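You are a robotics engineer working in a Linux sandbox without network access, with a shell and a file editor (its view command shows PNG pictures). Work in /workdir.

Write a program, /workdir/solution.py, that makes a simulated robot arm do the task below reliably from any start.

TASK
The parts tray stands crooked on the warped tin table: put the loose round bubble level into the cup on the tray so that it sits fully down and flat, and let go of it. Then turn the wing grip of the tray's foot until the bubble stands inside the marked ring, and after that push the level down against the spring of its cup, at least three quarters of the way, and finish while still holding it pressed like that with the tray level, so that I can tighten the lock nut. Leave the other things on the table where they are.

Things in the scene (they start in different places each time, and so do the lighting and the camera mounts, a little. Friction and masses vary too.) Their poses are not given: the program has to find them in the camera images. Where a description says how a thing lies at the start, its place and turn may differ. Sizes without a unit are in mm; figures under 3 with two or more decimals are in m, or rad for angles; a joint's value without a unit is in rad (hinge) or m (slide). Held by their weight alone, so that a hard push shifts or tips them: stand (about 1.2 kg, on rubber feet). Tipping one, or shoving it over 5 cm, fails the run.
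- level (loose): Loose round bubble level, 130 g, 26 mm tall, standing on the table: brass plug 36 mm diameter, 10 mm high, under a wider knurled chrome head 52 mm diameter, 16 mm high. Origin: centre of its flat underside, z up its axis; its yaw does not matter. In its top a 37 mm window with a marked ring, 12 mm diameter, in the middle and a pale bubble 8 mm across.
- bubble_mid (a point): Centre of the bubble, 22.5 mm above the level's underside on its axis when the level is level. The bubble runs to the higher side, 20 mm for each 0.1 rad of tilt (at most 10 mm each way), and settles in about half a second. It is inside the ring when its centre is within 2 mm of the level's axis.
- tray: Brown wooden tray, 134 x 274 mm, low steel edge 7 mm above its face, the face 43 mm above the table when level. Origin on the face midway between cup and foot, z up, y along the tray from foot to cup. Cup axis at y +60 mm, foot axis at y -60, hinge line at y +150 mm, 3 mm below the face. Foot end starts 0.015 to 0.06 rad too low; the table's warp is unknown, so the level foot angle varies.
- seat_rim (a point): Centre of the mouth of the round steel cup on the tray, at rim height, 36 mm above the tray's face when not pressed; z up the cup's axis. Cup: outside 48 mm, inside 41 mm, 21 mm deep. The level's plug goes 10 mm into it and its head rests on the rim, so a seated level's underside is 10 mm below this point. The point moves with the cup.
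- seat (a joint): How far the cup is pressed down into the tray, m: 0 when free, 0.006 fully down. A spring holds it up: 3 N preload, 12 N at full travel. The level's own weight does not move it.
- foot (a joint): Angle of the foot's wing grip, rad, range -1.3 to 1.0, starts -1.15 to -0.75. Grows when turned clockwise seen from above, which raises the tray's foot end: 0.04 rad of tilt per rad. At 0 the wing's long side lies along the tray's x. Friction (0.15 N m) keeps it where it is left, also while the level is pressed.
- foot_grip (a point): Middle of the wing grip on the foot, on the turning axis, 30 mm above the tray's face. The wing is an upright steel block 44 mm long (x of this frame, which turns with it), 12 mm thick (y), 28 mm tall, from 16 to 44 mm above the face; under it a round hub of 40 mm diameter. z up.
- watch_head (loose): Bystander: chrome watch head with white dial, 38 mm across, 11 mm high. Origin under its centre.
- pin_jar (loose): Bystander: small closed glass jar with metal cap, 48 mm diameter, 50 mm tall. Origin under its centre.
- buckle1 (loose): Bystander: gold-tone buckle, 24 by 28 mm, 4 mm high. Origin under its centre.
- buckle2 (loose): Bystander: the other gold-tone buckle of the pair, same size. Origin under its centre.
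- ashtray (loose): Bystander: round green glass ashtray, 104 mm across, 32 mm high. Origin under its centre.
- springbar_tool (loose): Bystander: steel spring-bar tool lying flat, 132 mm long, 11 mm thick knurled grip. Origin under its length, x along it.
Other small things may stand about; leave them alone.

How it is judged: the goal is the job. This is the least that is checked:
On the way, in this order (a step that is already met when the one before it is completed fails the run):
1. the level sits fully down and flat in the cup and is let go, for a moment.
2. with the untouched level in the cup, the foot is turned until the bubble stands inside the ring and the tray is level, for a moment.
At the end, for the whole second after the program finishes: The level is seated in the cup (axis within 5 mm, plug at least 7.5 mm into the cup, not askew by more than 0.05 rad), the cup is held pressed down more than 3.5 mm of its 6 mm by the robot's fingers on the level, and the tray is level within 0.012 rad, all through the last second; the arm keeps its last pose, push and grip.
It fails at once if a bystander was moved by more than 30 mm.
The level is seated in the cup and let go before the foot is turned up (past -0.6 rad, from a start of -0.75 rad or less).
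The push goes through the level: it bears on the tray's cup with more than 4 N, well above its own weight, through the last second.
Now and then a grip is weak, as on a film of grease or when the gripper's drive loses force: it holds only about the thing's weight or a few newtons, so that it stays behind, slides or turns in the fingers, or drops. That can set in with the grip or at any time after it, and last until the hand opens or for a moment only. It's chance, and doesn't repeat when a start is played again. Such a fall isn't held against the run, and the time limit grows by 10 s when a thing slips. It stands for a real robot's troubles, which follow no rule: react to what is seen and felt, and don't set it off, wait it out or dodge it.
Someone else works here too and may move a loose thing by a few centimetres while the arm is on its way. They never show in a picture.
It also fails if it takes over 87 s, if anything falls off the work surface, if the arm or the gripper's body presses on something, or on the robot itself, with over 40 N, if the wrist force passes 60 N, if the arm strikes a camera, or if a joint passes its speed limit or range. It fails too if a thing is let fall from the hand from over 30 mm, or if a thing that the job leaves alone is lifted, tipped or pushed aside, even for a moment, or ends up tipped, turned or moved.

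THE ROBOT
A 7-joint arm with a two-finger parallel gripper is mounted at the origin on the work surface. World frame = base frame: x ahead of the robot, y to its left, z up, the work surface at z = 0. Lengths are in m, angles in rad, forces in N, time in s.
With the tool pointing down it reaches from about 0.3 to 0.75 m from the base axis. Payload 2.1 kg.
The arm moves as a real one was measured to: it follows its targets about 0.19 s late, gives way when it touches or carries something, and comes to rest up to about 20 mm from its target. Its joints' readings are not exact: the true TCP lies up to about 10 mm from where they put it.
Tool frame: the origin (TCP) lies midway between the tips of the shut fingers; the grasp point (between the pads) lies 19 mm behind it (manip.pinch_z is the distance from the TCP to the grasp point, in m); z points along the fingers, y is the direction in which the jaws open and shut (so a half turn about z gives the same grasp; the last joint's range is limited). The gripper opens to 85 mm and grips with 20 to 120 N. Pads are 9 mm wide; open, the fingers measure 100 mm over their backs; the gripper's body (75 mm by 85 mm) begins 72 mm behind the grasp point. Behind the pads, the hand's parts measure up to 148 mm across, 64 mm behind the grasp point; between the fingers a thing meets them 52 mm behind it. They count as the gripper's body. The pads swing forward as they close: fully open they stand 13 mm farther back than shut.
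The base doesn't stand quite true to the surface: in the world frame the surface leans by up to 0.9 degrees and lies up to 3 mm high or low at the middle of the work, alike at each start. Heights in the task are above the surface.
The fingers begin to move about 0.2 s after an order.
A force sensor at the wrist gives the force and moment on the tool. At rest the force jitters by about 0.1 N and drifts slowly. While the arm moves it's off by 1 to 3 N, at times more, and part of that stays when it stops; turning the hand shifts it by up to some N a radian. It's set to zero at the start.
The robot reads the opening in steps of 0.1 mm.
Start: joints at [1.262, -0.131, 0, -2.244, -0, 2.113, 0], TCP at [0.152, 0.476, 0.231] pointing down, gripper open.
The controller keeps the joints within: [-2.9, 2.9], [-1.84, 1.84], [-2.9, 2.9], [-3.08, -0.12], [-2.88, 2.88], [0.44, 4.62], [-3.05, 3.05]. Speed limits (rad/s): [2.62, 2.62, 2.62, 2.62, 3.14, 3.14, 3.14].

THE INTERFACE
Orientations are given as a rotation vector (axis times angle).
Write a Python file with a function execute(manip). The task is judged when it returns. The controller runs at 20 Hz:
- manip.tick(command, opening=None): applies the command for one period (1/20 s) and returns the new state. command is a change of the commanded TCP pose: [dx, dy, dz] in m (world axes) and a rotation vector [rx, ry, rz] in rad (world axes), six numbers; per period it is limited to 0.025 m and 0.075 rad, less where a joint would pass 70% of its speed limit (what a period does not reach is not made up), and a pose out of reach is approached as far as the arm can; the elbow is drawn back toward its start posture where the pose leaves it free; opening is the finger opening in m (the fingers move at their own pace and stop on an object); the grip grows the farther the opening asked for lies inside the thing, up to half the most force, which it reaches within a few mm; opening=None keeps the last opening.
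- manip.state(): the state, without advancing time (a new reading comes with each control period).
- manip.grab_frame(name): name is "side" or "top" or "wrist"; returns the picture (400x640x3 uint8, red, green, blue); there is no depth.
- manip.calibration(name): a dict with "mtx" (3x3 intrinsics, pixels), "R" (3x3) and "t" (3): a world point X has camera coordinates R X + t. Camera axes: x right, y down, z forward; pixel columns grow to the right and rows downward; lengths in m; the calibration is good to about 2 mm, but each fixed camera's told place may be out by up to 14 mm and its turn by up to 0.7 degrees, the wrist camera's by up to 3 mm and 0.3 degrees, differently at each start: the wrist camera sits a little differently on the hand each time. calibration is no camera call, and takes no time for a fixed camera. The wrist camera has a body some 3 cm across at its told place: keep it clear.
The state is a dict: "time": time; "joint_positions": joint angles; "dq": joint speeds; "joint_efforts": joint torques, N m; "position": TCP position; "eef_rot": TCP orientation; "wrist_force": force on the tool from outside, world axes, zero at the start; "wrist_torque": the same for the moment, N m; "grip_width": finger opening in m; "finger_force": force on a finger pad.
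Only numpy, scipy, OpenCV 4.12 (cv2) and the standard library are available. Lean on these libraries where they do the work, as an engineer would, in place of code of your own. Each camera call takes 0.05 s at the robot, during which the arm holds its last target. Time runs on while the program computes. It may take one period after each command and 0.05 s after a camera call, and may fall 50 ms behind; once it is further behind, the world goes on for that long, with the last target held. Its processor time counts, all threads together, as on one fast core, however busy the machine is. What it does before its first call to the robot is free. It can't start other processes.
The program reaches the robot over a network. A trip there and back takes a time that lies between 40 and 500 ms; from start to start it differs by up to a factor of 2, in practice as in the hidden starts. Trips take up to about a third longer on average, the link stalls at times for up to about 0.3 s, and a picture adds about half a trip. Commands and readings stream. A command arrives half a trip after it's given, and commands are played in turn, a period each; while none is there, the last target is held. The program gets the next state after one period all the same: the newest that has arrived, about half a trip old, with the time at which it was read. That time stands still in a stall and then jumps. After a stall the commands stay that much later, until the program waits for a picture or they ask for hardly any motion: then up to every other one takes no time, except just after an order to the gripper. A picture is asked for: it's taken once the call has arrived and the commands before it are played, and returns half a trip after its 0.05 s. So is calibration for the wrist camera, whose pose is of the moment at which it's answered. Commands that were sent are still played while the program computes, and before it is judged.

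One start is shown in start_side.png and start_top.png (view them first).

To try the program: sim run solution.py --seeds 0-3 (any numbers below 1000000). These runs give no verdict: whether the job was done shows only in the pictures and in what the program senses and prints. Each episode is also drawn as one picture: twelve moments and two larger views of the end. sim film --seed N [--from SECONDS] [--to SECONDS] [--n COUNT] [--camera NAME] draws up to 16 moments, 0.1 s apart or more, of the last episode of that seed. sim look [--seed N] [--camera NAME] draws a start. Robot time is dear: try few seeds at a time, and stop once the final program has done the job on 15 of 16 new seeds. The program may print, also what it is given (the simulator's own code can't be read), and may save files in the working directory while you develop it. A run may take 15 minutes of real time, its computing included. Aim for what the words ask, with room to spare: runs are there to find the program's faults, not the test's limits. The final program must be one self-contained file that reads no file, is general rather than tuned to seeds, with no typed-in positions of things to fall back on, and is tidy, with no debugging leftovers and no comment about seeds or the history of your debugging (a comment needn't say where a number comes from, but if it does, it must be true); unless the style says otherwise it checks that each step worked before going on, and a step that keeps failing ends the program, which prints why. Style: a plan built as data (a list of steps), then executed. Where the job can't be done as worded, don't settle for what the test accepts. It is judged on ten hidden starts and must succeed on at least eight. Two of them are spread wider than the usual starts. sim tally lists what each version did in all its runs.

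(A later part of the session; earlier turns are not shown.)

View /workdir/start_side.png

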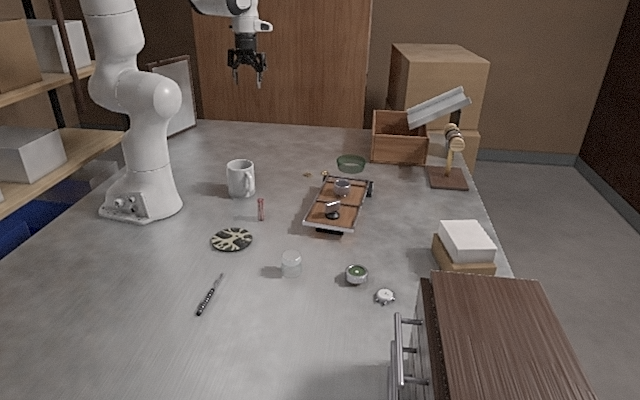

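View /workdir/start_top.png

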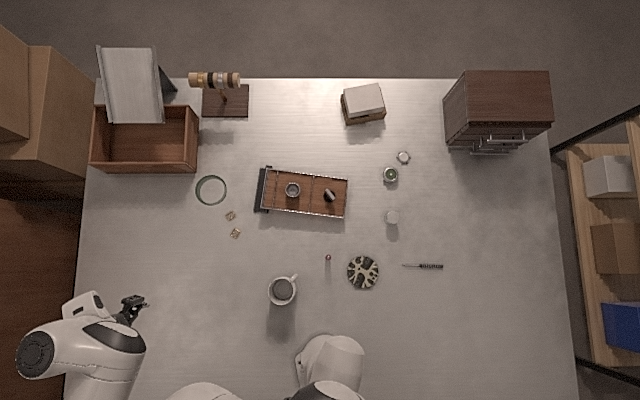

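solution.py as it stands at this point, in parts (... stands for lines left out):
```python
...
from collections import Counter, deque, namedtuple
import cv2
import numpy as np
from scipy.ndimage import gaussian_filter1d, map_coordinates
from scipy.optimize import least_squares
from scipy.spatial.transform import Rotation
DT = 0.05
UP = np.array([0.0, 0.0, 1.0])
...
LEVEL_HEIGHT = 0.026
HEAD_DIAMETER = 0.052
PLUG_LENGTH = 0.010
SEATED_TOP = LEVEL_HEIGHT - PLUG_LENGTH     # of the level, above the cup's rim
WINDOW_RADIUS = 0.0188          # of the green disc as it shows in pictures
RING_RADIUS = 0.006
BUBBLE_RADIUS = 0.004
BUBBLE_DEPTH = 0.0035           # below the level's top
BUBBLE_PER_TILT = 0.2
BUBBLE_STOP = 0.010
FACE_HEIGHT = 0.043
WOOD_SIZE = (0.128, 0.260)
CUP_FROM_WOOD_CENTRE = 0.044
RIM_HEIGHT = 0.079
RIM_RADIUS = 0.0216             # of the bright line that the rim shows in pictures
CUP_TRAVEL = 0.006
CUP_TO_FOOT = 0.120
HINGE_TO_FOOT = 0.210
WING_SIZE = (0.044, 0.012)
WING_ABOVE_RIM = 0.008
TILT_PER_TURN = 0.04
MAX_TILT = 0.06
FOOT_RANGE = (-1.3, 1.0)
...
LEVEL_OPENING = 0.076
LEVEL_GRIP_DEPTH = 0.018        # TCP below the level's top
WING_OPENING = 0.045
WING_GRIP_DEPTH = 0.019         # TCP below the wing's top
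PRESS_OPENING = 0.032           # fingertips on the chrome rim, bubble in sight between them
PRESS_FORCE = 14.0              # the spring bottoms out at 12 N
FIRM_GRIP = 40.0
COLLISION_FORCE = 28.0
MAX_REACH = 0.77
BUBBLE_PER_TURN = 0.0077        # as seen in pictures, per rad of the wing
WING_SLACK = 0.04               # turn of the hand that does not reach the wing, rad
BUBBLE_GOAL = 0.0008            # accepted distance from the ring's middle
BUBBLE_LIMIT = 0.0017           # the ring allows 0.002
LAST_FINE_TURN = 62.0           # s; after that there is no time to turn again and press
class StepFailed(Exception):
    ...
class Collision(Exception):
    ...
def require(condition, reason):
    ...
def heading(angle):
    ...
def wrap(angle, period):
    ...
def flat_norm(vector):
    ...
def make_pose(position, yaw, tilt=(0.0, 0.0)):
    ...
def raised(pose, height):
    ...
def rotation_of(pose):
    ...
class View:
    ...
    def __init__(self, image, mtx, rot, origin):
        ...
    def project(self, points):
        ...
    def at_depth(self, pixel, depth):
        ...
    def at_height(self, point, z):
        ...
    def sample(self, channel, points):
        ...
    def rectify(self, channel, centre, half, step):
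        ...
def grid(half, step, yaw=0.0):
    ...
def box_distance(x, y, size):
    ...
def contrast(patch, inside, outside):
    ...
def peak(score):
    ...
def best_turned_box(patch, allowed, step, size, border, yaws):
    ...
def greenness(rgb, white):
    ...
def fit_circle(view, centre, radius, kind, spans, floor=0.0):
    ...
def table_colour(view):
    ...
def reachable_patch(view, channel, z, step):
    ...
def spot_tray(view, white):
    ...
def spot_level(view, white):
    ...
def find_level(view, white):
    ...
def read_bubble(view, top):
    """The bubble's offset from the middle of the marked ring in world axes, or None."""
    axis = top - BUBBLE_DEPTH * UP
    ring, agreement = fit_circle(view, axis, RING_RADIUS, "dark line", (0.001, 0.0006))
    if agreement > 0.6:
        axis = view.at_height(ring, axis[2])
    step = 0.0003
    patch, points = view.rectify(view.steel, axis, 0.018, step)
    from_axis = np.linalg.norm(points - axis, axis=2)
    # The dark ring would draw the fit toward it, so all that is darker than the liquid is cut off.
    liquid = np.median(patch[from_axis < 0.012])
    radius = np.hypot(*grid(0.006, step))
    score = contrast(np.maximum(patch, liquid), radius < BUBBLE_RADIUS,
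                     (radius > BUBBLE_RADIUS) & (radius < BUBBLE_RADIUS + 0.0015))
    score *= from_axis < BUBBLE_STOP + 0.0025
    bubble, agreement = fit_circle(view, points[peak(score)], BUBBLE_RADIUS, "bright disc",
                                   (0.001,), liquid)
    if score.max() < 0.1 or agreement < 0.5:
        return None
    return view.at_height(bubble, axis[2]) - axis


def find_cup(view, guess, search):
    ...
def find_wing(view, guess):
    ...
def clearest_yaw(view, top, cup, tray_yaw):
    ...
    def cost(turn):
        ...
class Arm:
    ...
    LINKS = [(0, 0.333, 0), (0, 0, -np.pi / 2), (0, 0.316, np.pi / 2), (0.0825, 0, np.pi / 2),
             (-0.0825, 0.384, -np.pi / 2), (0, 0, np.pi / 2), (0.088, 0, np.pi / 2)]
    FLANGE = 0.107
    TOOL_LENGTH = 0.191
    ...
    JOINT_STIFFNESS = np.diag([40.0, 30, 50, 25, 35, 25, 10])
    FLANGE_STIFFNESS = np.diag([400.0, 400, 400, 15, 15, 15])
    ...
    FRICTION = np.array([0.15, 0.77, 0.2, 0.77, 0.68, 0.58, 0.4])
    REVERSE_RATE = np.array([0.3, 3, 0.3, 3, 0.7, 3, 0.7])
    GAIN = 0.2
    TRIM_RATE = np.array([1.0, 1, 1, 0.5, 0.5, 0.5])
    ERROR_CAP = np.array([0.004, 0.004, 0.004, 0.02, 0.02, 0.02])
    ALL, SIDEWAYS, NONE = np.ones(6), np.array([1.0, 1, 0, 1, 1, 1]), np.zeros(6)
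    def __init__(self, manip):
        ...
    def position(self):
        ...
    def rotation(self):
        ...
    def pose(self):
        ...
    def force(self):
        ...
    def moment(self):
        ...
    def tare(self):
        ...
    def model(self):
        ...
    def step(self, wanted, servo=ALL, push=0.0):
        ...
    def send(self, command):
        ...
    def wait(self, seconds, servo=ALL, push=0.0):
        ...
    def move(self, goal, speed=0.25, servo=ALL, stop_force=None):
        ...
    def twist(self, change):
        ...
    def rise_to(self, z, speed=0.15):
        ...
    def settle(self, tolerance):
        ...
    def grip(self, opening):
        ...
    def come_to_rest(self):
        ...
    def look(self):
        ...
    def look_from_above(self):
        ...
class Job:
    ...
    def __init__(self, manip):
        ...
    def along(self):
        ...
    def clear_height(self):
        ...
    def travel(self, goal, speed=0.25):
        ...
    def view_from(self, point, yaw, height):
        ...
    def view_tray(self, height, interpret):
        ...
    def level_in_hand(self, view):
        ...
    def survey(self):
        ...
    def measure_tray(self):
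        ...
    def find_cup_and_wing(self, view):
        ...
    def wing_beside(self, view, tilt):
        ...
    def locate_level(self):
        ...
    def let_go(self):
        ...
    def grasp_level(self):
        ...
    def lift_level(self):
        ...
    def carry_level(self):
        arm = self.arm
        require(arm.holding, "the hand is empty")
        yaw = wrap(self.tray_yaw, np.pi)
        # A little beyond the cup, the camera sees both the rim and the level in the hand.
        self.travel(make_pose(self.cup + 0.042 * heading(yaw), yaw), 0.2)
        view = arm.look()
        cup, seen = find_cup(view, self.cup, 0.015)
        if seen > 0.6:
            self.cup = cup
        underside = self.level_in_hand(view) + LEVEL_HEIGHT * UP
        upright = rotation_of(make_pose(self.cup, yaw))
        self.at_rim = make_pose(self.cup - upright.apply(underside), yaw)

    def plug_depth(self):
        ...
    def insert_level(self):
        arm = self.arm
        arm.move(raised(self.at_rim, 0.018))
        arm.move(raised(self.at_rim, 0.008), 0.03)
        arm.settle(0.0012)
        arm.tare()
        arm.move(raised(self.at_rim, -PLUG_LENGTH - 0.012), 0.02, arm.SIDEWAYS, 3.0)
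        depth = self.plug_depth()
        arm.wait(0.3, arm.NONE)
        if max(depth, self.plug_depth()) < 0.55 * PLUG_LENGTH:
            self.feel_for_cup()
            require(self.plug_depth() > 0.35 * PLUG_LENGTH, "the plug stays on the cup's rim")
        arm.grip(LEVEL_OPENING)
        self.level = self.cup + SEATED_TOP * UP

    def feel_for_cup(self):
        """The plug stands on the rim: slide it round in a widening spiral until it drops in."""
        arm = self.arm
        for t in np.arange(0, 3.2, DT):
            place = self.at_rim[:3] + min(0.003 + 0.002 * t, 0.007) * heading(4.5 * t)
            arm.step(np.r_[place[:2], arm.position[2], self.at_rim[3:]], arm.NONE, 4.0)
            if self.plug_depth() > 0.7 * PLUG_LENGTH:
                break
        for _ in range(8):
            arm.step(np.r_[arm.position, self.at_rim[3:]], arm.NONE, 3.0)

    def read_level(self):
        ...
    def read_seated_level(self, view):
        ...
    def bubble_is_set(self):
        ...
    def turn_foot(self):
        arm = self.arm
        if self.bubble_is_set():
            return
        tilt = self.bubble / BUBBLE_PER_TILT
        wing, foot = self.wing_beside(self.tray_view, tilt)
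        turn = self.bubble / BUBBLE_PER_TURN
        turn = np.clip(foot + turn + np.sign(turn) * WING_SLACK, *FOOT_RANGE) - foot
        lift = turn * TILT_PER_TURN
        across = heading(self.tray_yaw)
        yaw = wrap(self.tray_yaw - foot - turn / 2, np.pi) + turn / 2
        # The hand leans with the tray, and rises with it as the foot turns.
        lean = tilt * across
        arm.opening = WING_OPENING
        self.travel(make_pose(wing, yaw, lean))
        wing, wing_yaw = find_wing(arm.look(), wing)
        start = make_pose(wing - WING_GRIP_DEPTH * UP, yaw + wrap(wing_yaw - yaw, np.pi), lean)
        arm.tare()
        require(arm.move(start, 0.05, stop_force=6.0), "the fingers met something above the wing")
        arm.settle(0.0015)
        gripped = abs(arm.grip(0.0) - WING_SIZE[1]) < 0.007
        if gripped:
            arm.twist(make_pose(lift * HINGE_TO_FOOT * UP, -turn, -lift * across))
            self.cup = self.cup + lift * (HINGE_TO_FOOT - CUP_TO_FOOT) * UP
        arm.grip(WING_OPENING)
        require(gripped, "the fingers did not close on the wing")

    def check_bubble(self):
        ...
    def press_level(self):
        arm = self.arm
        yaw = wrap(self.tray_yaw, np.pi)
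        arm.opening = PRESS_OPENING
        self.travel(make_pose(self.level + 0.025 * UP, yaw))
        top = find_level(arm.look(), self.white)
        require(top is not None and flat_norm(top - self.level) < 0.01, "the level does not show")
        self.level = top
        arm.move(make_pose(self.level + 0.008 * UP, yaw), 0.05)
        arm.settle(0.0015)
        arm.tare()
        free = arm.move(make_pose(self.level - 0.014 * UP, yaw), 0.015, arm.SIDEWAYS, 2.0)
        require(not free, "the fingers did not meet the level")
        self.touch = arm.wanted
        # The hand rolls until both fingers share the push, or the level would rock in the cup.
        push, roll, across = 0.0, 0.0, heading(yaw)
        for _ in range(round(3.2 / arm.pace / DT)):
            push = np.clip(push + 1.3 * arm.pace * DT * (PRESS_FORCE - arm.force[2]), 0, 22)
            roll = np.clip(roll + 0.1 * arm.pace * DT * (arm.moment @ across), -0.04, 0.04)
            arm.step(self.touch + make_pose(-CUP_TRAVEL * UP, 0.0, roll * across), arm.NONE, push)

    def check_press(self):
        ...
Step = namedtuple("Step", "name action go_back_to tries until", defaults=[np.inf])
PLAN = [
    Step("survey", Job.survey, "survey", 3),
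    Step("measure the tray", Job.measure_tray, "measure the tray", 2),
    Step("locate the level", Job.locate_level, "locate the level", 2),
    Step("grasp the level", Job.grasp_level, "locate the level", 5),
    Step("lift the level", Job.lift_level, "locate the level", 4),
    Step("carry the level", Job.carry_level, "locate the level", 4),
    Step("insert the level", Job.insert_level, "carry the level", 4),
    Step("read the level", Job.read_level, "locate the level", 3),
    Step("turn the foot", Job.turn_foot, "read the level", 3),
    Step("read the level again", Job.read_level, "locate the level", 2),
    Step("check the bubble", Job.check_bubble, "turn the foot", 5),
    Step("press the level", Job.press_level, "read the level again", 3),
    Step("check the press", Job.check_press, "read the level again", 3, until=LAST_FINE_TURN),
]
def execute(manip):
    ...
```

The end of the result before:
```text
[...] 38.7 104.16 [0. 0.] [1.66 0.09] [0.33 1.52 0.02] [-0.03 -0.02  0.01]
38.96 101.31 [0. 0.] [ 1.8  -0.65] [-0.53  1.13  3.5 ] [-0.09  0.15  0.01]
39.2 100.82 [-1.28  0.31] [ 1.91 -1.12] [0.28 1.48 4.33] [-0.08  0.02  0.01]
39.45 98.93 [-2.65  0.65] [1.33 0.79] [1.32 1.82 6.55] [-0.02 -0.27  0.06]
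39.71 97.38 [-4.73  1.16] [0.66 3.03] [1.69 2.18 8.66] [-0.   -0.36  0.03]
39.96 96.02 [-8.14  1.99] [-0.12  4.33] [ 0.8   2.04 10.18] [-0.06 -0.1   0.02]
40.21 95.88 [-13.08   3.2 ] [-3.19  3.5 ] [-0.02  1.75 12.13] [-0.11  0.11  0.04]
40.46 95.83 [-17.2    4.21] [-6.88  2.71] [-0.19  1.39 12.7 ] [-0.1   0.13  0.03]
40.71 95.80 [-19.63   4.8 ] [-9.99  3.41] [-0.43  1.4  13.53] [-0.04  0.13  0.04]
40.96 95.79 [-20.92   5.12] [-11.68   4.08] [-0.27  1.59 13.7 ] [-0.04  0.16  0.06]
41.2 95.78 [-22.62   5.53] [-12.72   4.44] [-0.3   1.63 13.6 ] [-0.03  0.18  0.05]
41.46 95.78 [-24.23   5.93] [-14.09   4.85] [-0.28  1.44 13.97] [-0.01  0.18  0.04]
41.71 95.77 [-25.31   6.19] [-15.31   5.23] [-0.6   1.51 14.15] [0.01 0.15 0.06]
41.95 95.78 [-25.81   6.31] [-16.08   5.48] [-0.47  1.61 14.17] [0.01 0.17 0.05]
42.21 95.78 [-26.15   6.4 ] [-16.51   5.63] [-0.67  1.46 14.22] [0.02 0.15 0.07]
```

```bash
cd /workdir; python3 - <<'E'
s=open('solution.py').read()
def R(a,b):
    global s
    assert s.count(a)==1,(s.count(a),a); s=s.replace(a,b)
R("BUBBLE_STOP = 0.010\n","")
R("from_axis < BUBBLE_STOP + 0.0025","from_axis < WINDOW_RADIUS - BUBBLE_RADIUS")
R("view.rectify(view.steel, axis, 0.018, step)","view.rectify(view.steel, axis, 0.021, step)")
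R('''        self.travel(make_pose(self.cup + 0.042 * heading(yaw), yaw), 0.2)
''','''        self.travel(make_pose(self.cup + 0.046 * heading(yaw), yaw), 0.2)
        arm.move(raised(arm.wanted, -0.010))
''')
R('''        arm.move(raised(self.at_rim, 0.018))
        arm.move(raised(self.at_rim, 0.008), 0.03)
''','''        arm.rise_to(self.at_rim[2] + 0.012)
        arm.move(raised(self.at_rim, 0.016))
        arm.move(raised(self.at_rim, 0.007), 0.03)
''')
R('''        if max(depth, self.plug_depth()) < 0.55 * PLUG_LENGTH:
            self.feel_for_cup()
            require(self.plug_depth() > 0.35 * PLUG_LENGTH,''','''        depth = max(depth, self.plug_depth())
        if depth < 0.8 * PLUG_LENGTH:
            self.feel_for_cup(depth)
            require(self.plug_depth() > 0.4 * PLUG_LENGTH,''')
R('''    def feel_for_cup(self):
        """The plug stands on the rim: slide it round in a widening spiral until it drops in."""''','''    def feel_for_cup(self, depth):
        """The plug may stand on the rim: slide it round in a widening spiral until it drops in."""''')
R("self.plug_depth() > 0.7 * PLUG_LENGTH","self.plug_depth() > depth + 0.5 * PLUG_LENGTH")
R('''        arm.settle(0.0015)
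        arm.tare()
        free =''','''        arm.settle(0.0015)
        arm.come_to_rest()
        arm.tare()
        free =''')
open('solution.py','w').write(s)
w=open('wrap.txt').read().replace("def ffc(self):","def ffc(self,d):").replace("fc(self);","fc(self,d);")
open('wrap.txt','w').write(w)
E
cat solution.py wrap.txt > dev.py; for s in 12 5; do sim run dev.py --seeds $s | cut -c1-175; done; cat solution.py
```

```text
seed 12: ran (43.85 s, 0.28 s of it while the program computed)
  peaks (forces smoothed over 0.04 s; joint_speed as a share of its limit): {'wrist_N': 14.02, 'joint_speed': 0.4}
  printed:
        4.0 measure the tray   cup [630.5 183.   88.9] lev [ 500. -159.   26.] tcp [637.4 134.7 162.9] b None F [0.4 1.7 0.1]
        7.0 locate the level   cup [630.5 183.   88.9] lev [ 504.9 -172.8   32.5] tcp [ 510.7 -162.1  165.1] b None F [0.8 1.5 0.4]
       12.3 grasp the level    cup [630.5 183.   88.9] lev [ 505.  -167.    35.5] tcp [ 506.9 -167.5   16.1] b None F [ 0.2 -0.6 -1.7]
      depth 4.7 False lat [-0.6 -0.9] W 5
      SPIRAL
      -> [ 1.9 -2.1 12.3]
       22.6 insert the level   cup [632.7 185.6  85.7] lev [632.7 185.6 101.7] tcp [632.7 187.2  81. ] b None F [-0.2 -0.   1.5]
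       24.8 read the level     cup [632.2 185.5  81.3] lev [632.2 185.5  97.3] tcp [640.3 122.  148.1] b 9.9 F [-0.1 -0.2  1.8]
       32.3 turn the foot      cup [632.2 185.5  86.1] lev [632.2 185.5  97.3] tcp [603.9  74.4  76.7] b 9.9 F [ 3.   1.3 -0.7]
       34.6 read the level again cup [634.  188.7  84.9] lev [634.  188.7 100.9] tcp [637.8 124.8 147.6] b -0.1 F [ 0.6  0.9 -0.1]
       42.1 press the level    cup [634.  188.7  84.9] lev [633.  188.9 103.1] tcp [632.4 188.8  95.8] b -0.1 F [-1.   0.2 13.9]
    Pressing with 13.9 N, 5.6 mm down from the first touch.
    Bubble at -0.1 mm when free, -1.0 mm pressed.
    Done after 42.5 s.
       d/r2b2e860c.pkl
seed 12 drawn, picture: /workdir/pics/film_17_12.png
1 run
seed 5: ran (43.46 s, 0.28 s of it while the program computed)
  peaks (forces smoothed over 0.04 s; joint_speed as a share of its limit): {'wrist_N': 14.98, 'joint_speed': 0.41}
  printed:
        4.1 measure the tray   cup [652.4  74.1  84. ] lev [ 560. -432.   26.] tcp [670.9  21.8 163. ] b None F [ 2.8 -1.7 -0.1]
        7.5 locate the level   cup [652.4  74.1  84. ] lev [ 567.2 -436.9   37.4] tcp [ 571.  -435.9  159.9] b None F [ 3.1 -2.9  0. ]
       12.5 grasp the level    cup [652.4  74.1  84. ] lev [ 568.  -433.9   38.5] tcp [ 569.3 -435.8   19. ] b None F [-0.4 -0.1 -0.7]
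      depth 8.8 False lat [-1.1  0.3] W 5
       23.1 insert the level   cup [654.1  74.3  82.8] lev [654.1  74.3  98.8] tcp [656.2  75.1  82.2] b None F [-0.1  0.6  0.8]
       25.0 read the level     cup [654.7  72.2  83.5] lev [654.7  72.2  99.5] tcp [671.6  12.2 147.2] b 9.4 F [0.1 0.2 1. ]
       32.6 turn the foot      cup [654.7  72.2  88. ] lev [654.7  72.2  99.5] tcp [642.6 -39.3  78.2] b 9.4 F [ 2.5 -1.6  0.1]
       34.8 read the level again cup [655.2  74.8  86.8] lev [655.2  74.8 102.8] tcp [672.7  12.8 149.9] b 0.2 F [ 2.4 -0.9 -0.2]
       41.7 press the level    cup [655.2  74.8  86.8] lev [654.1  76.2 104.7] tcp [653.8  77.   96.3] b 0.2 F [ 0.1  0.6 14. ]
    Pressing with 14.0 N, 5.8 mm down from the first touch.
    Bubble at +0.2 mm when free, -0.1 mm pressed.
    Done after 42.1 s.
       d/r0b311d55.pkl
seed 5 drawn, picture: /workdir/pics/film_18_5.png
1 run
"""Seat the bubble level in the tray's cup, level the tray with its foot, and hold the level pressed.

The job is the list PLAN at the end of the file. Each step checks its own result and raises
StepFailed if it is not right; execute() then goes back to the step that the plan names.
Poses are 6-vectors (x, y, z, tilt about x, tilt about y, yaw) of the downward-pointing tool.
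"""
from collections import Counter, deque, namedtuple

import cv2
import numpy as np
from scipy.ndimage import gaussian_filter1d, map_coordinates
from scipy.optimize import least_squares
from scipy.spatial.transform import Rotation

DT = 0.05
UP = np.array([0.0, 0.0, 1.0])

# The things (m, rad).
LEVEL_HEIGHT = 0.026
HEAD_DIAMETER = 0.052
PLUG_LENGTH = 0.010
SEATED_TOP = LEVEL_HEIGHT - PLUG_LENGTH     # of the level, above the cup's rim
WINDOW_RADIUS = 0.0188          # of the green disc as it shows in pictures
RING_RADIUS = 0.006
BUBBLE_RADIUS = 0.004
BUBBLE_DEPTH = 0.0035           # below the level's top
BUBBLE_PER_TILT = 0.2
FACE_HEIGHT = 0.043
WOOD_SIZE = (0.128, 0.260)
CUP_FROM_WOOD_CENTRE = 0.044
RIM_HEIGHT = 0.079
RIM_RADIUS = 0.0216             # of the bright line that the rim shows in pictures
CUP_TRAVEL = 0.006
CUP_TO_FOOT = 0.120
HINGE_TO_FOOT = 0.210
WING_SIZE = (0.044, 0.012)
WING_ABOVE_RIM = 0.008
TILT_PER_TURN = 0.04
MAX_TILT = 0.06
FOOT_RANGE = (-1.3, 1.0)

# How the job is done (m, N).
LEVEL_OPENING = 0.076
LEVEL_GRIP_DEPTH = 0.018        # TCP below the level's top
WING_OPENING = 0.045
WING_GRIP_DEPTH = 0.019         # TCP below the wing's top
PRESS_OPENING = 0.032           # fingertips on the chrome rim, bubble in sight between them
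PRESS_FORCE = 14.0              # the spring bottoms out at 12 N
FIRM_GRIP = 40.0
COLLISION_FORCE = 28.0
MAX_REACH = 0.77
BUBBLE_PER_TURN = 0.0077        # as seen in pictures, per rad of the wing
WING_SLACK = 0.04               # turn of the hand that does not reach the wing, rad
BUBBLE_GOAL = 0.0008            # accepted distance from the ring's middle
BUBBLE_LIMIT = 0.0017           # the ring allows 0.002
LAST_FINE_TURN = 62.0           # s; after that there is no time to turn again and press


class StepFailed(Exception):
    """A step did not work, and may be tried again."""


class Collision(Exception):
    """The hand presses hard on something unforeseen; the job stops."""


def require(condition, reason):
    if not condition:
        raise StepFailed(reason)


def heading(angle):
    return np.array([np.cos(angle), np.sin(angle), 0.0])


def wrap(angle, period):
    return (angle + period / 2) % period - period / 2


def flat_norm(vector):
    return np.linalg.norm(vector[:2])


def make_pose(position, yaw, tilt=(0.0, 0.0)):
    return np.r_[position, tilt[:2], yaw]


def raised(pose, height):
    return pose + [0, 0, height, 0, 0, 0]


def rotation_of(pose):
    return (Rotation.from_rotvec([pose[3], pose[4], 0.0])
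            * Rotation.from_euler("xz", [np.pi, pose[5]]))


# ---------------------------------------------------------------- vision

class View:
    """A picture together with the place it was taken from."""

    def __init__(self, image, mtx, rot, origin):
        self.rgb = image.astype(np.float32)
        self.mtx, self.rot, self.origin = np.asarray(mtx), np.asarray(rot), origin
        # Steel is bright in blue; wood and the level's liquid are dark.
        self.steel = np.log(self.rgb[..., 2] + 25)

    def project(self, points):
        pixels = (points - self.origin) @ (self.mtx @ self.rot).T
        return pixels[..., :2] / pixels[..., 2:]

    def at_depth(self, pixel, depth):
        return self.origin + depth * self.rot.T @ np.linalg.solve(self.mtx, [*pixel, 1.0])

    def at_height(self, point, z):
        """The point at height z on the line of sight through the given one."""
        ray = point - self.origin
        return self.origin + ray * (z - self.origin[2]) / ray[2]

    def sample(self, channel, points):
        u, v = np.moveaxis(self.project(points), -1, 0)
        return map_coordinates(channel, [v, u], order=1, mode="nearest")

    def rectify(self, channel, centre, half, step):
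        """A horizontal square about centre as seen from above, and its pixels' world points."""
        x, y = grid(half, step)
        points = centre + np.dstack([x, y, 0 * x])
        pixels = self.project(points).astype(np.float32)
        return cv2.remap(channel, pixels, None, cv2.INTER_LINEAR,
                         borderMode=cv2.BORDER_REPLICATE), points


def grid(half, step, yaw=0.0):
    """Coordinates of a square patch's pixels along axes turned by yaw."""
    count = int(round(half / step))
    x, y = np.mgrid[-count:count + 1, -count:count + 1] * step
    return x * np.cos(yaw) + y * np.sin(yaw), y * np.cos(yaw) - x * np.sin(yaw)


def box_distance(x, y, size):
    """Signed distance to a centred rectangle, with square corners."""
    return np.maximum(abs(x) - size[0] / 2, abs(y) - size[1] / 2)


def contrast(patch, inside, outside):
    """At every pixel, the mean under one mask less the mean under another."""
    kernel = inside / inside.sum() - outside / outside.sum()
    return cv2.filter2D(patch, -1, kernel.astype(np.float32), borderType=cv2.BORDER_REPLICATE)


def peak(score):
    return np.unravel_index(np.argmax(score), score.shape)


def best_turned_box(patch, allowed, step, size, border, yaws):
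    """The rectangle, centred on an allowed pixel, that most outshines its border.

    Returns (score, pixel, yaw).
    """
    found = []
    for yaw in yaws:
        distance = box_distance(*grid(np.hypot(*size) / 2 + border, step, yaw), size)
        inside = np.clip(0.5 - distance / step, 0, 1)
        score = contrast(patch, inside, (1 - inside) * (distance < border)) * allowed
        found.append((score.max(), peak(score), yaw))
    return max(found)


def greenness(rgb, white):
    red, green, blue = np.moveaxis(rgb / white, -1, 0)
    return ((green - (red + blue) / 2 - abs(red - blue) / 4) / (green + 15)).astype(np.float32)


def fit_circle(view, centre, radius, kind, spans, floor=0.0):
    """Refine a horizontal circle of known radius, its distance included, on an edge or a line.

    Anything darker than floor is ignored. Returns the centre and the share of the outline that
    agrees with it.
    """
    sigma, order, sign = {"dark disc": (3, 1, 1), "bright disc": (2, 1, -1),
                          "dark line": (4, 2, 1), "bright line": (7, 2, -1)}[kind]
    spokes = np.array([heading(a) for a in np.linspace(0, 2 * np.pi, 72, endpoint=False)])
    for span in spans:
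        radii = radius + np.arange(-span - 0.0015, span + 0.0015, 0.0001)
        profiles = view.sample(view.steel, centre + spokes[:, None] * radii[:, None])
        response = sign * gaussian_filter1d(np.maximum(profiles, floor), sigma, axis=1, order=order)
        outline = (spokes * radii[15 + response[:, 15:-15].argmax(axis=1), None])[:, :2] * 1000
        fit = least_squares(lambda c: np.linalg.norm(outline - c[:2], axis=1) - c[2],
                            [0, 0, radius * 1000], loss="cauchy", f_scale=0.3, xtol=1e-3)
        seen = centre + np.r_[fit.x[:2], 0] / 1000
        centre = view.origin + (seen - view.origin) * radius * 1000 / fit.x[2]
    return centre, np.mean(abs(fit.fun) < 0.5)


def table_colour(view):
    """The colour of the light: the table fills most of the middle of the overhead picture."""
    rows, columns = view.steel.shape
    colour = np.median(view.rgb[rows // 4:-rows // 4, columns // 4:-columns // 4], axis=(0, 1))
    return colour / colour.mean()


def reachable_patch(view, channel, z, step):
    """The part of the overhead picture that the arm can reach, rectified at height z."""
    patch, points = view.rectify(channel, np.array([0.5, 0.0, z]), 0.55, step)
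    reach = np.hypot(points[..., 0], points[..., 1])
    return patch, points, (reach > 0.25) & (reach < 0.82) & (points[..., 0] > 0.1)


def spot_tray(view, white):
    """Rough centre and yaw (up to a half turn) of the tray's wood in the overhead picture."""
    red, _, blue = np.moveaxis(view.rgb / white, -1, 0)
    wood = np.clip((red - blue) / (red + blue + 20) / 0.12, 0, 1).astype(np.float32)
    patch, points, reachable = reachable_patch(view, wood, FACE_HEIGHT, 0.005)
    score, pixel, yaw = best_turned_box(patch, reachable, 0.005, WOOD_SIZE, 0.02,
                                        np.arange(-np.pi / 2, np.pi / 2, 0.05))
    require(score > 0.45, "no tray in the overhead picture")
    return points[pixel], yaw


def spot_level(view, white):
    """Rough place of the level's top in the overhead picture: a small green disc."""
    patch, points, reachable = reachable_patch(view, greenness(view.rgb, white), LEVEL_HEIGHT, 0.003)
    radius = np.hypot(*grid(0.036, 0.003))
    score = contrast(np.maximum(patch, 0), radius < 0.016, (radius > 0.024) & (radius < 0.036))
    score *= reachable
    require(score.max() > 0.025, "no level in the overhead picture")
    return points[peak(score)]


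def find_level(view, white):
    """Centre of the level's top in a wrist picture, or None if no upright level shows."""
    green = cv2.GaussianBlur(greenness(view.rgb, white), (0, 0), 1.5)
    for threshold in (0.12, 0.06, 0.2, 0.03):
        contours, _ = cv2.findContours((green > threshold).astype(np.uint8), cv2.RETR_EXTERNAL,
                                       cv2.CHAIN_APPROX_SIMPLE)
        for contour in contours:
            hull = cv2.convexHull(contour)
            pixel, size = cv2.minEnclosingCircle(hull)
            if not 14 < size < 70 or cv2.contourArea(hull) < 0.65 * np.pi * size ** 2:
                continue
            guess = view.at_depth(pixel, view.mtx[0, 0] * WINDOW_RADIUS / size)
            top, agreement = fit_circle(view, guess, WINDOW_RADIUS, "dark disc", (0.005, 0.002, 0.001))
            if agreement > 0.6 and top[2] > 0:
                return top
    return None


def read_bubble(view, top):
    """The bubble's offset from the middle of the marked ring in world axes, or None."""
    axis = top - BUBBLE_DEPTH * UP
    ring, agreement = fit_circle(view, axis, RING_RADIUS, "dark line", (0.001, 0.0006))
    if agreement > 0.6:
        axis = view.at_height(ring, axis[2])
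    step = 0.0003
    patch, points = view.rectify(view.steel, axis, 0.021, step)
    from_axis = np.linalg.norm(points - axis, axis=2)
    # The dark ring would draw the fit toward it, so all that is darker than the liquid is cut off.
    liquid = np.median(patch[from_axis < 0.012])
    radius = np.hypot(*grid(0.006, step))
    score = contrast(np.maximum(patch, liquid), radius < BUBBLE_RADIUS,
                     (radius > BUBBLE_RADIUS) & (radius < BUBBLE_RADIUS + 0.0015))
    score *= from_axis < WINDOW_RADIUS - BUBBLE_RADIUS
    bubble, agreement = fit_circle(view, points[peak(score)], BUBBLE_RADIUS, "bright disc",
                                   (0.001,), liquid)
    if score.max() < 0.1 or agreement < 0.5:
        return None
    return view.at_height(bubble, axis[2]) - axis


def find_cup(view, guess, search):
    """Centre of the cup's rim near a guess, and the share of the rim that was seen."""
    step = 0.001
    patch, points = view.rectify(view.steel, guess, search + 0.03, step)
    off_rim = abs(np.hypot(*grid(0.03, step)) - RIM_RADIUS)
    score = contrast(patch, off_rim < 0.002, (off_rim > 0.003) & (off_rim < 0.007))
    score[np.linalg.norm(points - guess, axis=2) > search] = -1
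    return fit_circle(view, points[peak(score)], RIM_RADIUS, "bright line", (0.004, 0.002, 0.001))


def find_wing(view, guess):
    """Centre and yaw (up to a half turn) of the wing's top face near a guess."""
    centre, yaw = guess, 0.0
    for step, search, turns in ((0.001, 0.016, np.arange(0, np.pi, 0.13)),
                                (0.0005, 0.003, np.linspace(-0.1, 0.1, 9))):
        patch, points = view.rectify(view.steel, centre, search + 0.028, step)
        near = np.linalg.norm(points - centre, axis=2) < search
        score, pixel, yaw = best_turned_box(patch, near, step, np.array(WING_SIZE) - 0.001, 0.003,
< truncated lines 326-562 >
...cup = None             # centre of the rim
        self.tray_yaw = None
        self.level = None           # centre of the level's top
        self.grasp_yaw = None
        self.bubble_zero = None     # what the bubble reads when level: the light biases it
        self.bubble = None          # how far the bubble stands toward the cup's end of the tray
        self.at_rim = None          # the pose that puts the held level's underside at the rim
        self.touch = None           # the pose in which the push first met the level
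        self.tray_view = None       # the picture in which the bubble was read

    @property
    def along(self):
        """The tray's direction from foot to cup."""
        return heading(self.tray_yaw + np.pi / 2)

    @property
    def clear_height(self):
        """TCP height at which the hand, with or without the level, passes over everything."""
        return self.cup[2] + 0.036

    def travel(self, goal, speed=0.25):
        """Go to a pose, or above it if it lies below the clear height."""
        place = goal[:2] * min(1.0, MAX_REACH / flat_norm(goal))
        self.arm.rise_to(self.clear_height)
        self.arm.move(np.r_[place, max(goal[2], self.clear_height), goal[3:]], speed)

    def view_from(self, point, yaw, height):
        self.travel(make_pose(point + 0.02 * heading(yaw) + height * UP, yaw))
        return self.arm.look()

    def view_tray(self, height, interpret):
        """Interpret a picture of the tray; if that fails, a second one from another angle."""
        middle, yaw = self.cup - CUP_TO_FOOT / 2 * self.along, wrap(self.tray_yaw, np.pi)
        try:
            interpret(self.view_from(middle, yaw, height))
        except StepFailed:
            interpret(self.view_from(middle + 0.02 * self.along, yaw + 0.5, height))

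    def level_in_hand(self, view):
        """Offset of the held level's top from the TCP, in the tool's frame."""
        top = find_level(view, self.white)
        require(top is not None, "the level does not show in the hand")
        offset = self.arm.rotation.inv().apply(top - self.arm.position)
        require(flat_norm(offset) < 0.015 and offset[2] < 0.0, "the level is not in the hand")
        return offset

    def survey(self):
        view = self.arm.look_from_above()
        self.white = table_colour(view)
        centre, self.tray_yaw = spot_tray(view, self.white)
        self.cup = np.r_[centre[:2], RIM_HEIGHT] + CUP_FROM_WOOD_CENTRE * self.along
        self.level = spot_level(view, self.white)

    def measure_tray(self):
        self.view_tray(0.09, self.find_cup_and_wing)

    def find_cup_and_wing(self, view):
        ends = [(self.cup, 0.0), (self.cup - 2 * CUP_FROM_WOOD_CENTRE * self.along, np.pi)]
        (cup, seen), flip = max(((find_cup(view, guess, 0.04), flip) for guess, flip in ends),
                                key=lambda end: end[0][1])
        require(seen > 0.6 and abs(cup[2] - RIM_HEIGHT) < 0.025, "the cup can't be made out")
        self.cup, self.tray_yaw = cup, self.tray_yaw + flip
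        span = cup - self.wing_beside(view, MAX_TILT / 2)[0]
        self.tray_yaw = np.arctan2(-span[0], span[1])

    def wing_beside(self, view, tilt):
        """Centre of the wing's top and the foot's angle, in the picture that placed the cup."""
        guess = self.cup - CUP_TO_FOOT * self.along + (WING_ABOVE_RIM - CUP_TO_FOOT * tilt) * UP
        wing, yaw = find_wing(view, guess)
        require(abs(flat_norm(self.cup - wing) - CUP_TO_FOOT) < 0.008, "the wing is out of place")
        return wing, wrap(self.tray_yaw - yaw, np.pi)

    def locate_level(self):
        self.let_go()
        if self.arm.lost_at is not None:
            self.level, self.arm.lost_at = self.arm.lost_at, None
        for attempt in range(2):
            yaw = np.arctan2(self.level[1], self.level[0])
            below = np.r_[self.level[:2], self.cup[2]]
            view = self.view_from(below - 0.01 * heading(yaw), yaw, 0.08)
            top = find_level(view, self.white)
            if top is not None:
                break
            require(attempt == 0, "no upright level to be seen")
            self.travel(self.home)
            self.arm.come_to_rest()
            self.level = spot_level(self.arm.look_from_above(), self.white)
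        self.level = top
        self.grasp_yaw = clearest_yaw(view, top, self.cup, self.tray_yaw)
        if self.bubble_zero is None:
            bubble = read_bubble(view, top)
            plausible = bubble is not None and flat_norm(bubble) < 0.001
            self.bubble_zero = bubble if plausible else np.zeros(3)

    def let_go(self):
        """Open the hand; if it still has the level, first stand that back where it was."""
        arm = self.arm
        if arm.holding:
            place = make_pose(self.level - LEVEL_GRIP_DEPTH * UP, self.grasp_yaw)
            if flat_norm(place - arm.wanted) > 0.01:
                self.travel(place, 0.2)
            arm.wait(0.3)
            arm.tare()
            arm.move(raised(place, -0.004), 0.04, arm.SIDEWAYS, 3.5)
            arm.wait(0.3, arm.NONE)
        arm.grip(LEVEL_OPENING)

    def grasp_level(self):
        arm = self.arm
        self.travel(make_pose(self.level, self.grasp_yaw))
        arm.tare()
        for height, leeway in ((0.022, 0.012), (-LEVEL_GRIP_DEPTH, 0.005)):
            free = arm.move(make_pose(self.level + height * UP, self.grasp_yaw), 0.06, stop_force=6.0)
            require(free, "the fingers met something on the way down to the level")
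            if height < 0:
                arm.settle(0.002)
            top = find_level(arm.look(), self.white)
            require(top is not None, "the level is no longer where it was")
            shift, self.level = flat_norm(top - self.level), top
            require(shift < leeway, "the level has been moved")
        width = arm.grip(HEAD_DIAMETER - 0.016)
        require(abs(width - HEAD_DIAMETER) < 0.007, "the fingers did not close on the level's head")
        arm.holding = width

    def lift_level(self):
        arm = self.arm
        before = self.level_in_hand(arm.look())
        arm.rise_to(arm.wanted[2] + 0.018)
        after = self.level_in_hand(arm.look())
        require(np.linalg.norm(after - before) < 0.004, "the level slides in the fingers")
        require(arm.state["finger_force"] > FIRM_GRIP, "the grip has gone weak")
        # The fingers centre the level, so what is seen of it to one side is the camera's error.
        arm.camera_place[1] -= after[1]

    def carry_level(self):
        arm = self.arm
        require(arm.holding, "the hand is empty")
        yaw = wrap(self.tray_yaw, np.pi)
        # A little beyond the cup, the camera sees both the rim and the level in the hand.
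        self.travel(make_pose(self.cup + 0.046 * heading(yaw), yaw), 0.2)
        arm.move(raised(arm.wanted, -0.010))
        view = arm.look()
        cup, seen = find_cup(view, self.cup, 0.015)
        if seen > 0.6:
            self.cup = cup
        underside = self.level_in_hand(view) + LEVEL_HEIGHT * UP
        upright = rotation_of(make_pose(self.cup, yaw))
        self.at_rim = make_pose(self.cup - upright.apply(underside), yaw)

    def plug_depth(self):
        return self.at_rim[2] - self.arm.position[2]

    def insert_level(self):
        arm = self.arm
        arm.rise_to(self.at_rim[2] + 0.012)
        arm.move(raised(self.at_rim, 0.016))
        arm.move(raised(self.at_rim, 0.007), 0.03)
        arm.settle(0.0012)
        arm.tare()
        arm.move(raised(self.at_rim, -PLUG_LENGTH - 0.012), 0.02, arm.SIDEWAYS, 3.0)
        depth = self.plug_depth()
        arm.wait(0.3, arm.NONE)
        depth = max(depth, self.plug_depth())
        if depth < 0.8 * PLUG_LENGTH:
            self.feel_for_cup(depth)
            require(self.plug_depth() > 0.4 * PLUG_LENGTH, "the plug stays on the cup's rim")
        arm.grip(LEVEL_OPENING)
        self.level = self.cup + SEATED_TOP * UP

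    def feel_for_cup(self, depth):
        """The plug may stand on the rim: slide it round in a widening spiral until it drops in."""
        arm = self.arm
        for t in np.arange(0, 3.2, DT):
            place = self.at_rim[:3] + min(0.003 + 0.002 * t, 0.007) * heading(4.5 * t)
            arm.step(np.r_[place[:2], arm.position[2], self.at_rim[3:]], arm.NONE, 4.0)
            if self.plug_depth() > depth + 0.5 * PLUG_LENGTH:
                break
        for _ in range(8):
            arm.step(np.r_[arm.position, self.at_rim[3:]], arm.NONE, 3.0)

    def read_level(self):
        self.view_tray(0.06, self.read_seated_level)

    def read_seated_level(self, view):
        """Check that the level sits in the cup, and note where its bubble stands."""
        top = find_level(view, self.white)
        require(top is not None, "the level does not show in the cup")
        self.level = top
        off_seat = top - self.cup - SEATED_TOP * UP
        require(flat_norm(off_seat) < 0.008 and -0.012 < off_seat[2] < 0.006,
                "the level is not fully down in the cup")
        bubble = read_bubble(view, top)
        require(bubble is not None, "the bubble can't be made out")
        bubble -= self.bubble_zero
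        require(abs(bubble @ heading(self.tray_yaw)) < 0.003, "the level sits askew in the cup")
        self.cup, self.bubble, self.tray_view = top - SEATED_TOP * UP, bubble @ self.along, view

    def bubble_is_set(self):
        late = self.arm.state["time"] > LAST_FINE_TURN
        return abs(self.bubble) < (BUBBLE_LIMIT if late else BUBBLE_GOAL)

    def turn_foot(self):
        arm = self.arm
        if self.bubble_is_set():
            return
        tilt = self.bubble / BUBBLE_PER_TILT
        wing, foot = self.wing_beside(self.tray_view, tilt)
        turn = self.bubble / BUBBLE_PER_TURN
        turn = np.clip(foot + turn + np.sign(turn) * WING_SLACK, *FOOT_RANGE) - foot
        lift = turn * TILT_PER_TURN
        across = heading(self.tray_yaw)
        yaw = wrap(self.tray_yaw - foot - turn / 2, np.pi) + turn / 2
        # The hand leans with the tray, and rises with it as the foot turns.
        lean = tilt * across
        arm.opening = WING_OPENING
        self.travel(make_pose(wing, yaw, lean))
        wing, wing_yaw = find_wing(arm.look(), wing)
        start = make_pose(wing - WING_GRIP_DEPTH * UP, yaw + wrap(wing_yaw - yaw, np.pi), lean)
        arm.tare()
        require(arm.move(start, 0.05, stop_force=6.0), "the fingers met something above the wing")
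        arm.settle(0.0015)
        gripped = abs(arm.grip(0.0) - WING_SIZE[1]) < 0.007
        if gripped:
            arm.twist(make_pose(lift * HINGE_TO_FOOT * UP, -turn, -lift * across))
            self.cup = self.cup + lift * (HINGE_TO_FOOT - CUP_TO_FOOT) * UP
        arm.grip(WING_OPENING)
        require(gripped, "the fingers did not close on the wing")

    def check_bubble(self):
        require(self.bubble_is_set(), f"the bubble stands at {self.bubble * 1000:+.1f} mm")

    def press_level(self):
        arm = self.arm
        yaw = wrap(self.tray_yaw, np.pi)
        arm.opening = PRESS_OPENING
        self.travel(make_pose(self.level + 0.025 * UP, yaw))
        top = find_level(arm.look(), self.white)
        require(top is not None and flat_norm(top - self.level) < 0.01, "the level does not show")
        self.level = top
        arm.move(make_pose(self.level + 0.008 * UP, yaw), 0.05)
        arm.settle(0.0015)
        arm.come_to_rest()
        arm.tare()
        free = arm.move(make_pose(self.level - 0.014 * UP, yaw), 0.015, arm.SIDEWAYS, 2.0)
        require(not free, "the fingers did not meet the level")
        self.touch = arm.wanted
        # The hand rolls until both fingers share the push, or the level would rock in the cup.
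        push, roll, across = 0.0, 0.0, heading(yaw)
        for _ in range(round(3.2 / arm.pace / DT)):
            push = np.clip(push + 1.3 * arm.pace * DT * (PRESS_FORCE - arm.force[2]), 0, 22)
            roll = np.clip(roll + 0.1 * arm.pace * DT * (arm.moment @ across), -0.04, 0.04)
            arm.step(self.touch + make_pose(-CUP_TRAVEL * UP, 0.0, roll * across), arm.NONE, push)

    def check_press(self):
        arm = self.arm
        force, travel = arm.force[2], self.touch[2] - arm.position[2]
        print(f"Pressing with {force:.1f} N, {travel * 1000:.1f} mm down from the first touch.")
        require(force > PRESS_FORCE - 2, "the push did not build up")
        require(travel > 0.75 * CUP_TRAVEL, "the cup did not go down far enough")
        view = arm.look()
        top = find_level(view, self.white)
        bubble = None if top is None else read_bubble(view, top)
        if bubble is None:
            print("The bubble is hidden while the level is pressed.")
            return
        pressed = (bubble - self.bubble_zero) @ self.along
        print(f"Bubble at {self.bubble * 1000:+.1f} mm when free, {pressed * 1000:+.1f} mm pressed.")
        require(abs(pressed) < BUBBLE_LIMIT, "the push has taken the bubble out of the ring")


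# On failure: the step to go back to, the tries allowed, and the last time (s) worth going back at.
Step = namedtuple("Step", "name action go_back_to tries until", defaults=[np.inf])

PLAN = [
    Step("survey", Job.survey, "survey", 3),
    Step("measure the tray", Job.measure_tray, "measure the tray", 2),
    Step("locate the level", Job.locate_level, "locate the level", 2),
    Step("grasp the level", Job.grasp_level, "locate the level", 5),
    Step("lift the level", Job.lift_level, "locate the level", 4),
    Step("carry the level", Job.carry_level, "locate the level", 4),
    Step("insert the level", Job.insert_level, "carry the level", 4),
    Step("read the level", Job.read_level, "locate the level", 3),
    Step("turn the foot", Job.turn_foot, "read the level", 3),
    Step("read the level again", Job.read_level, "locate the level", 2),
    Step("check the bubble", Job.check_bubble, "turn the foot", 5),
    Step("press the level", Job.press_level, "read the level again", 3),
    Step("check the press", Job.check_press, "read the level again", 3, until=LAST_FINE_TURN),
]


def execute(manip):
    job = Job(manip)
    names = [step.name for step in PLAN]
    failures = Counter()
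    index = 0
    while index < len(PLAN):
        step = PLAN[index]
        try:
            step.action(job)
            index += 1
        except StepFailed as reason:
            failures[step.name] += 1
            print(f"{job.arm.state['time']:.1f} s, {step.name}: {reason}")
            if failures[step.name] >= step.tries or job.arm.state["time"] > step.until:
                print(f"Giving up: no tries or no time left for '{step.name}'.")
                return
            index = names.index(step.go_back_to)
        except Collision as reason:
            print(f"Giving up in '{step.name}': {reason}.")
            return
    print(f"Done after {job.arm.state['time']:.1f} s.")
```

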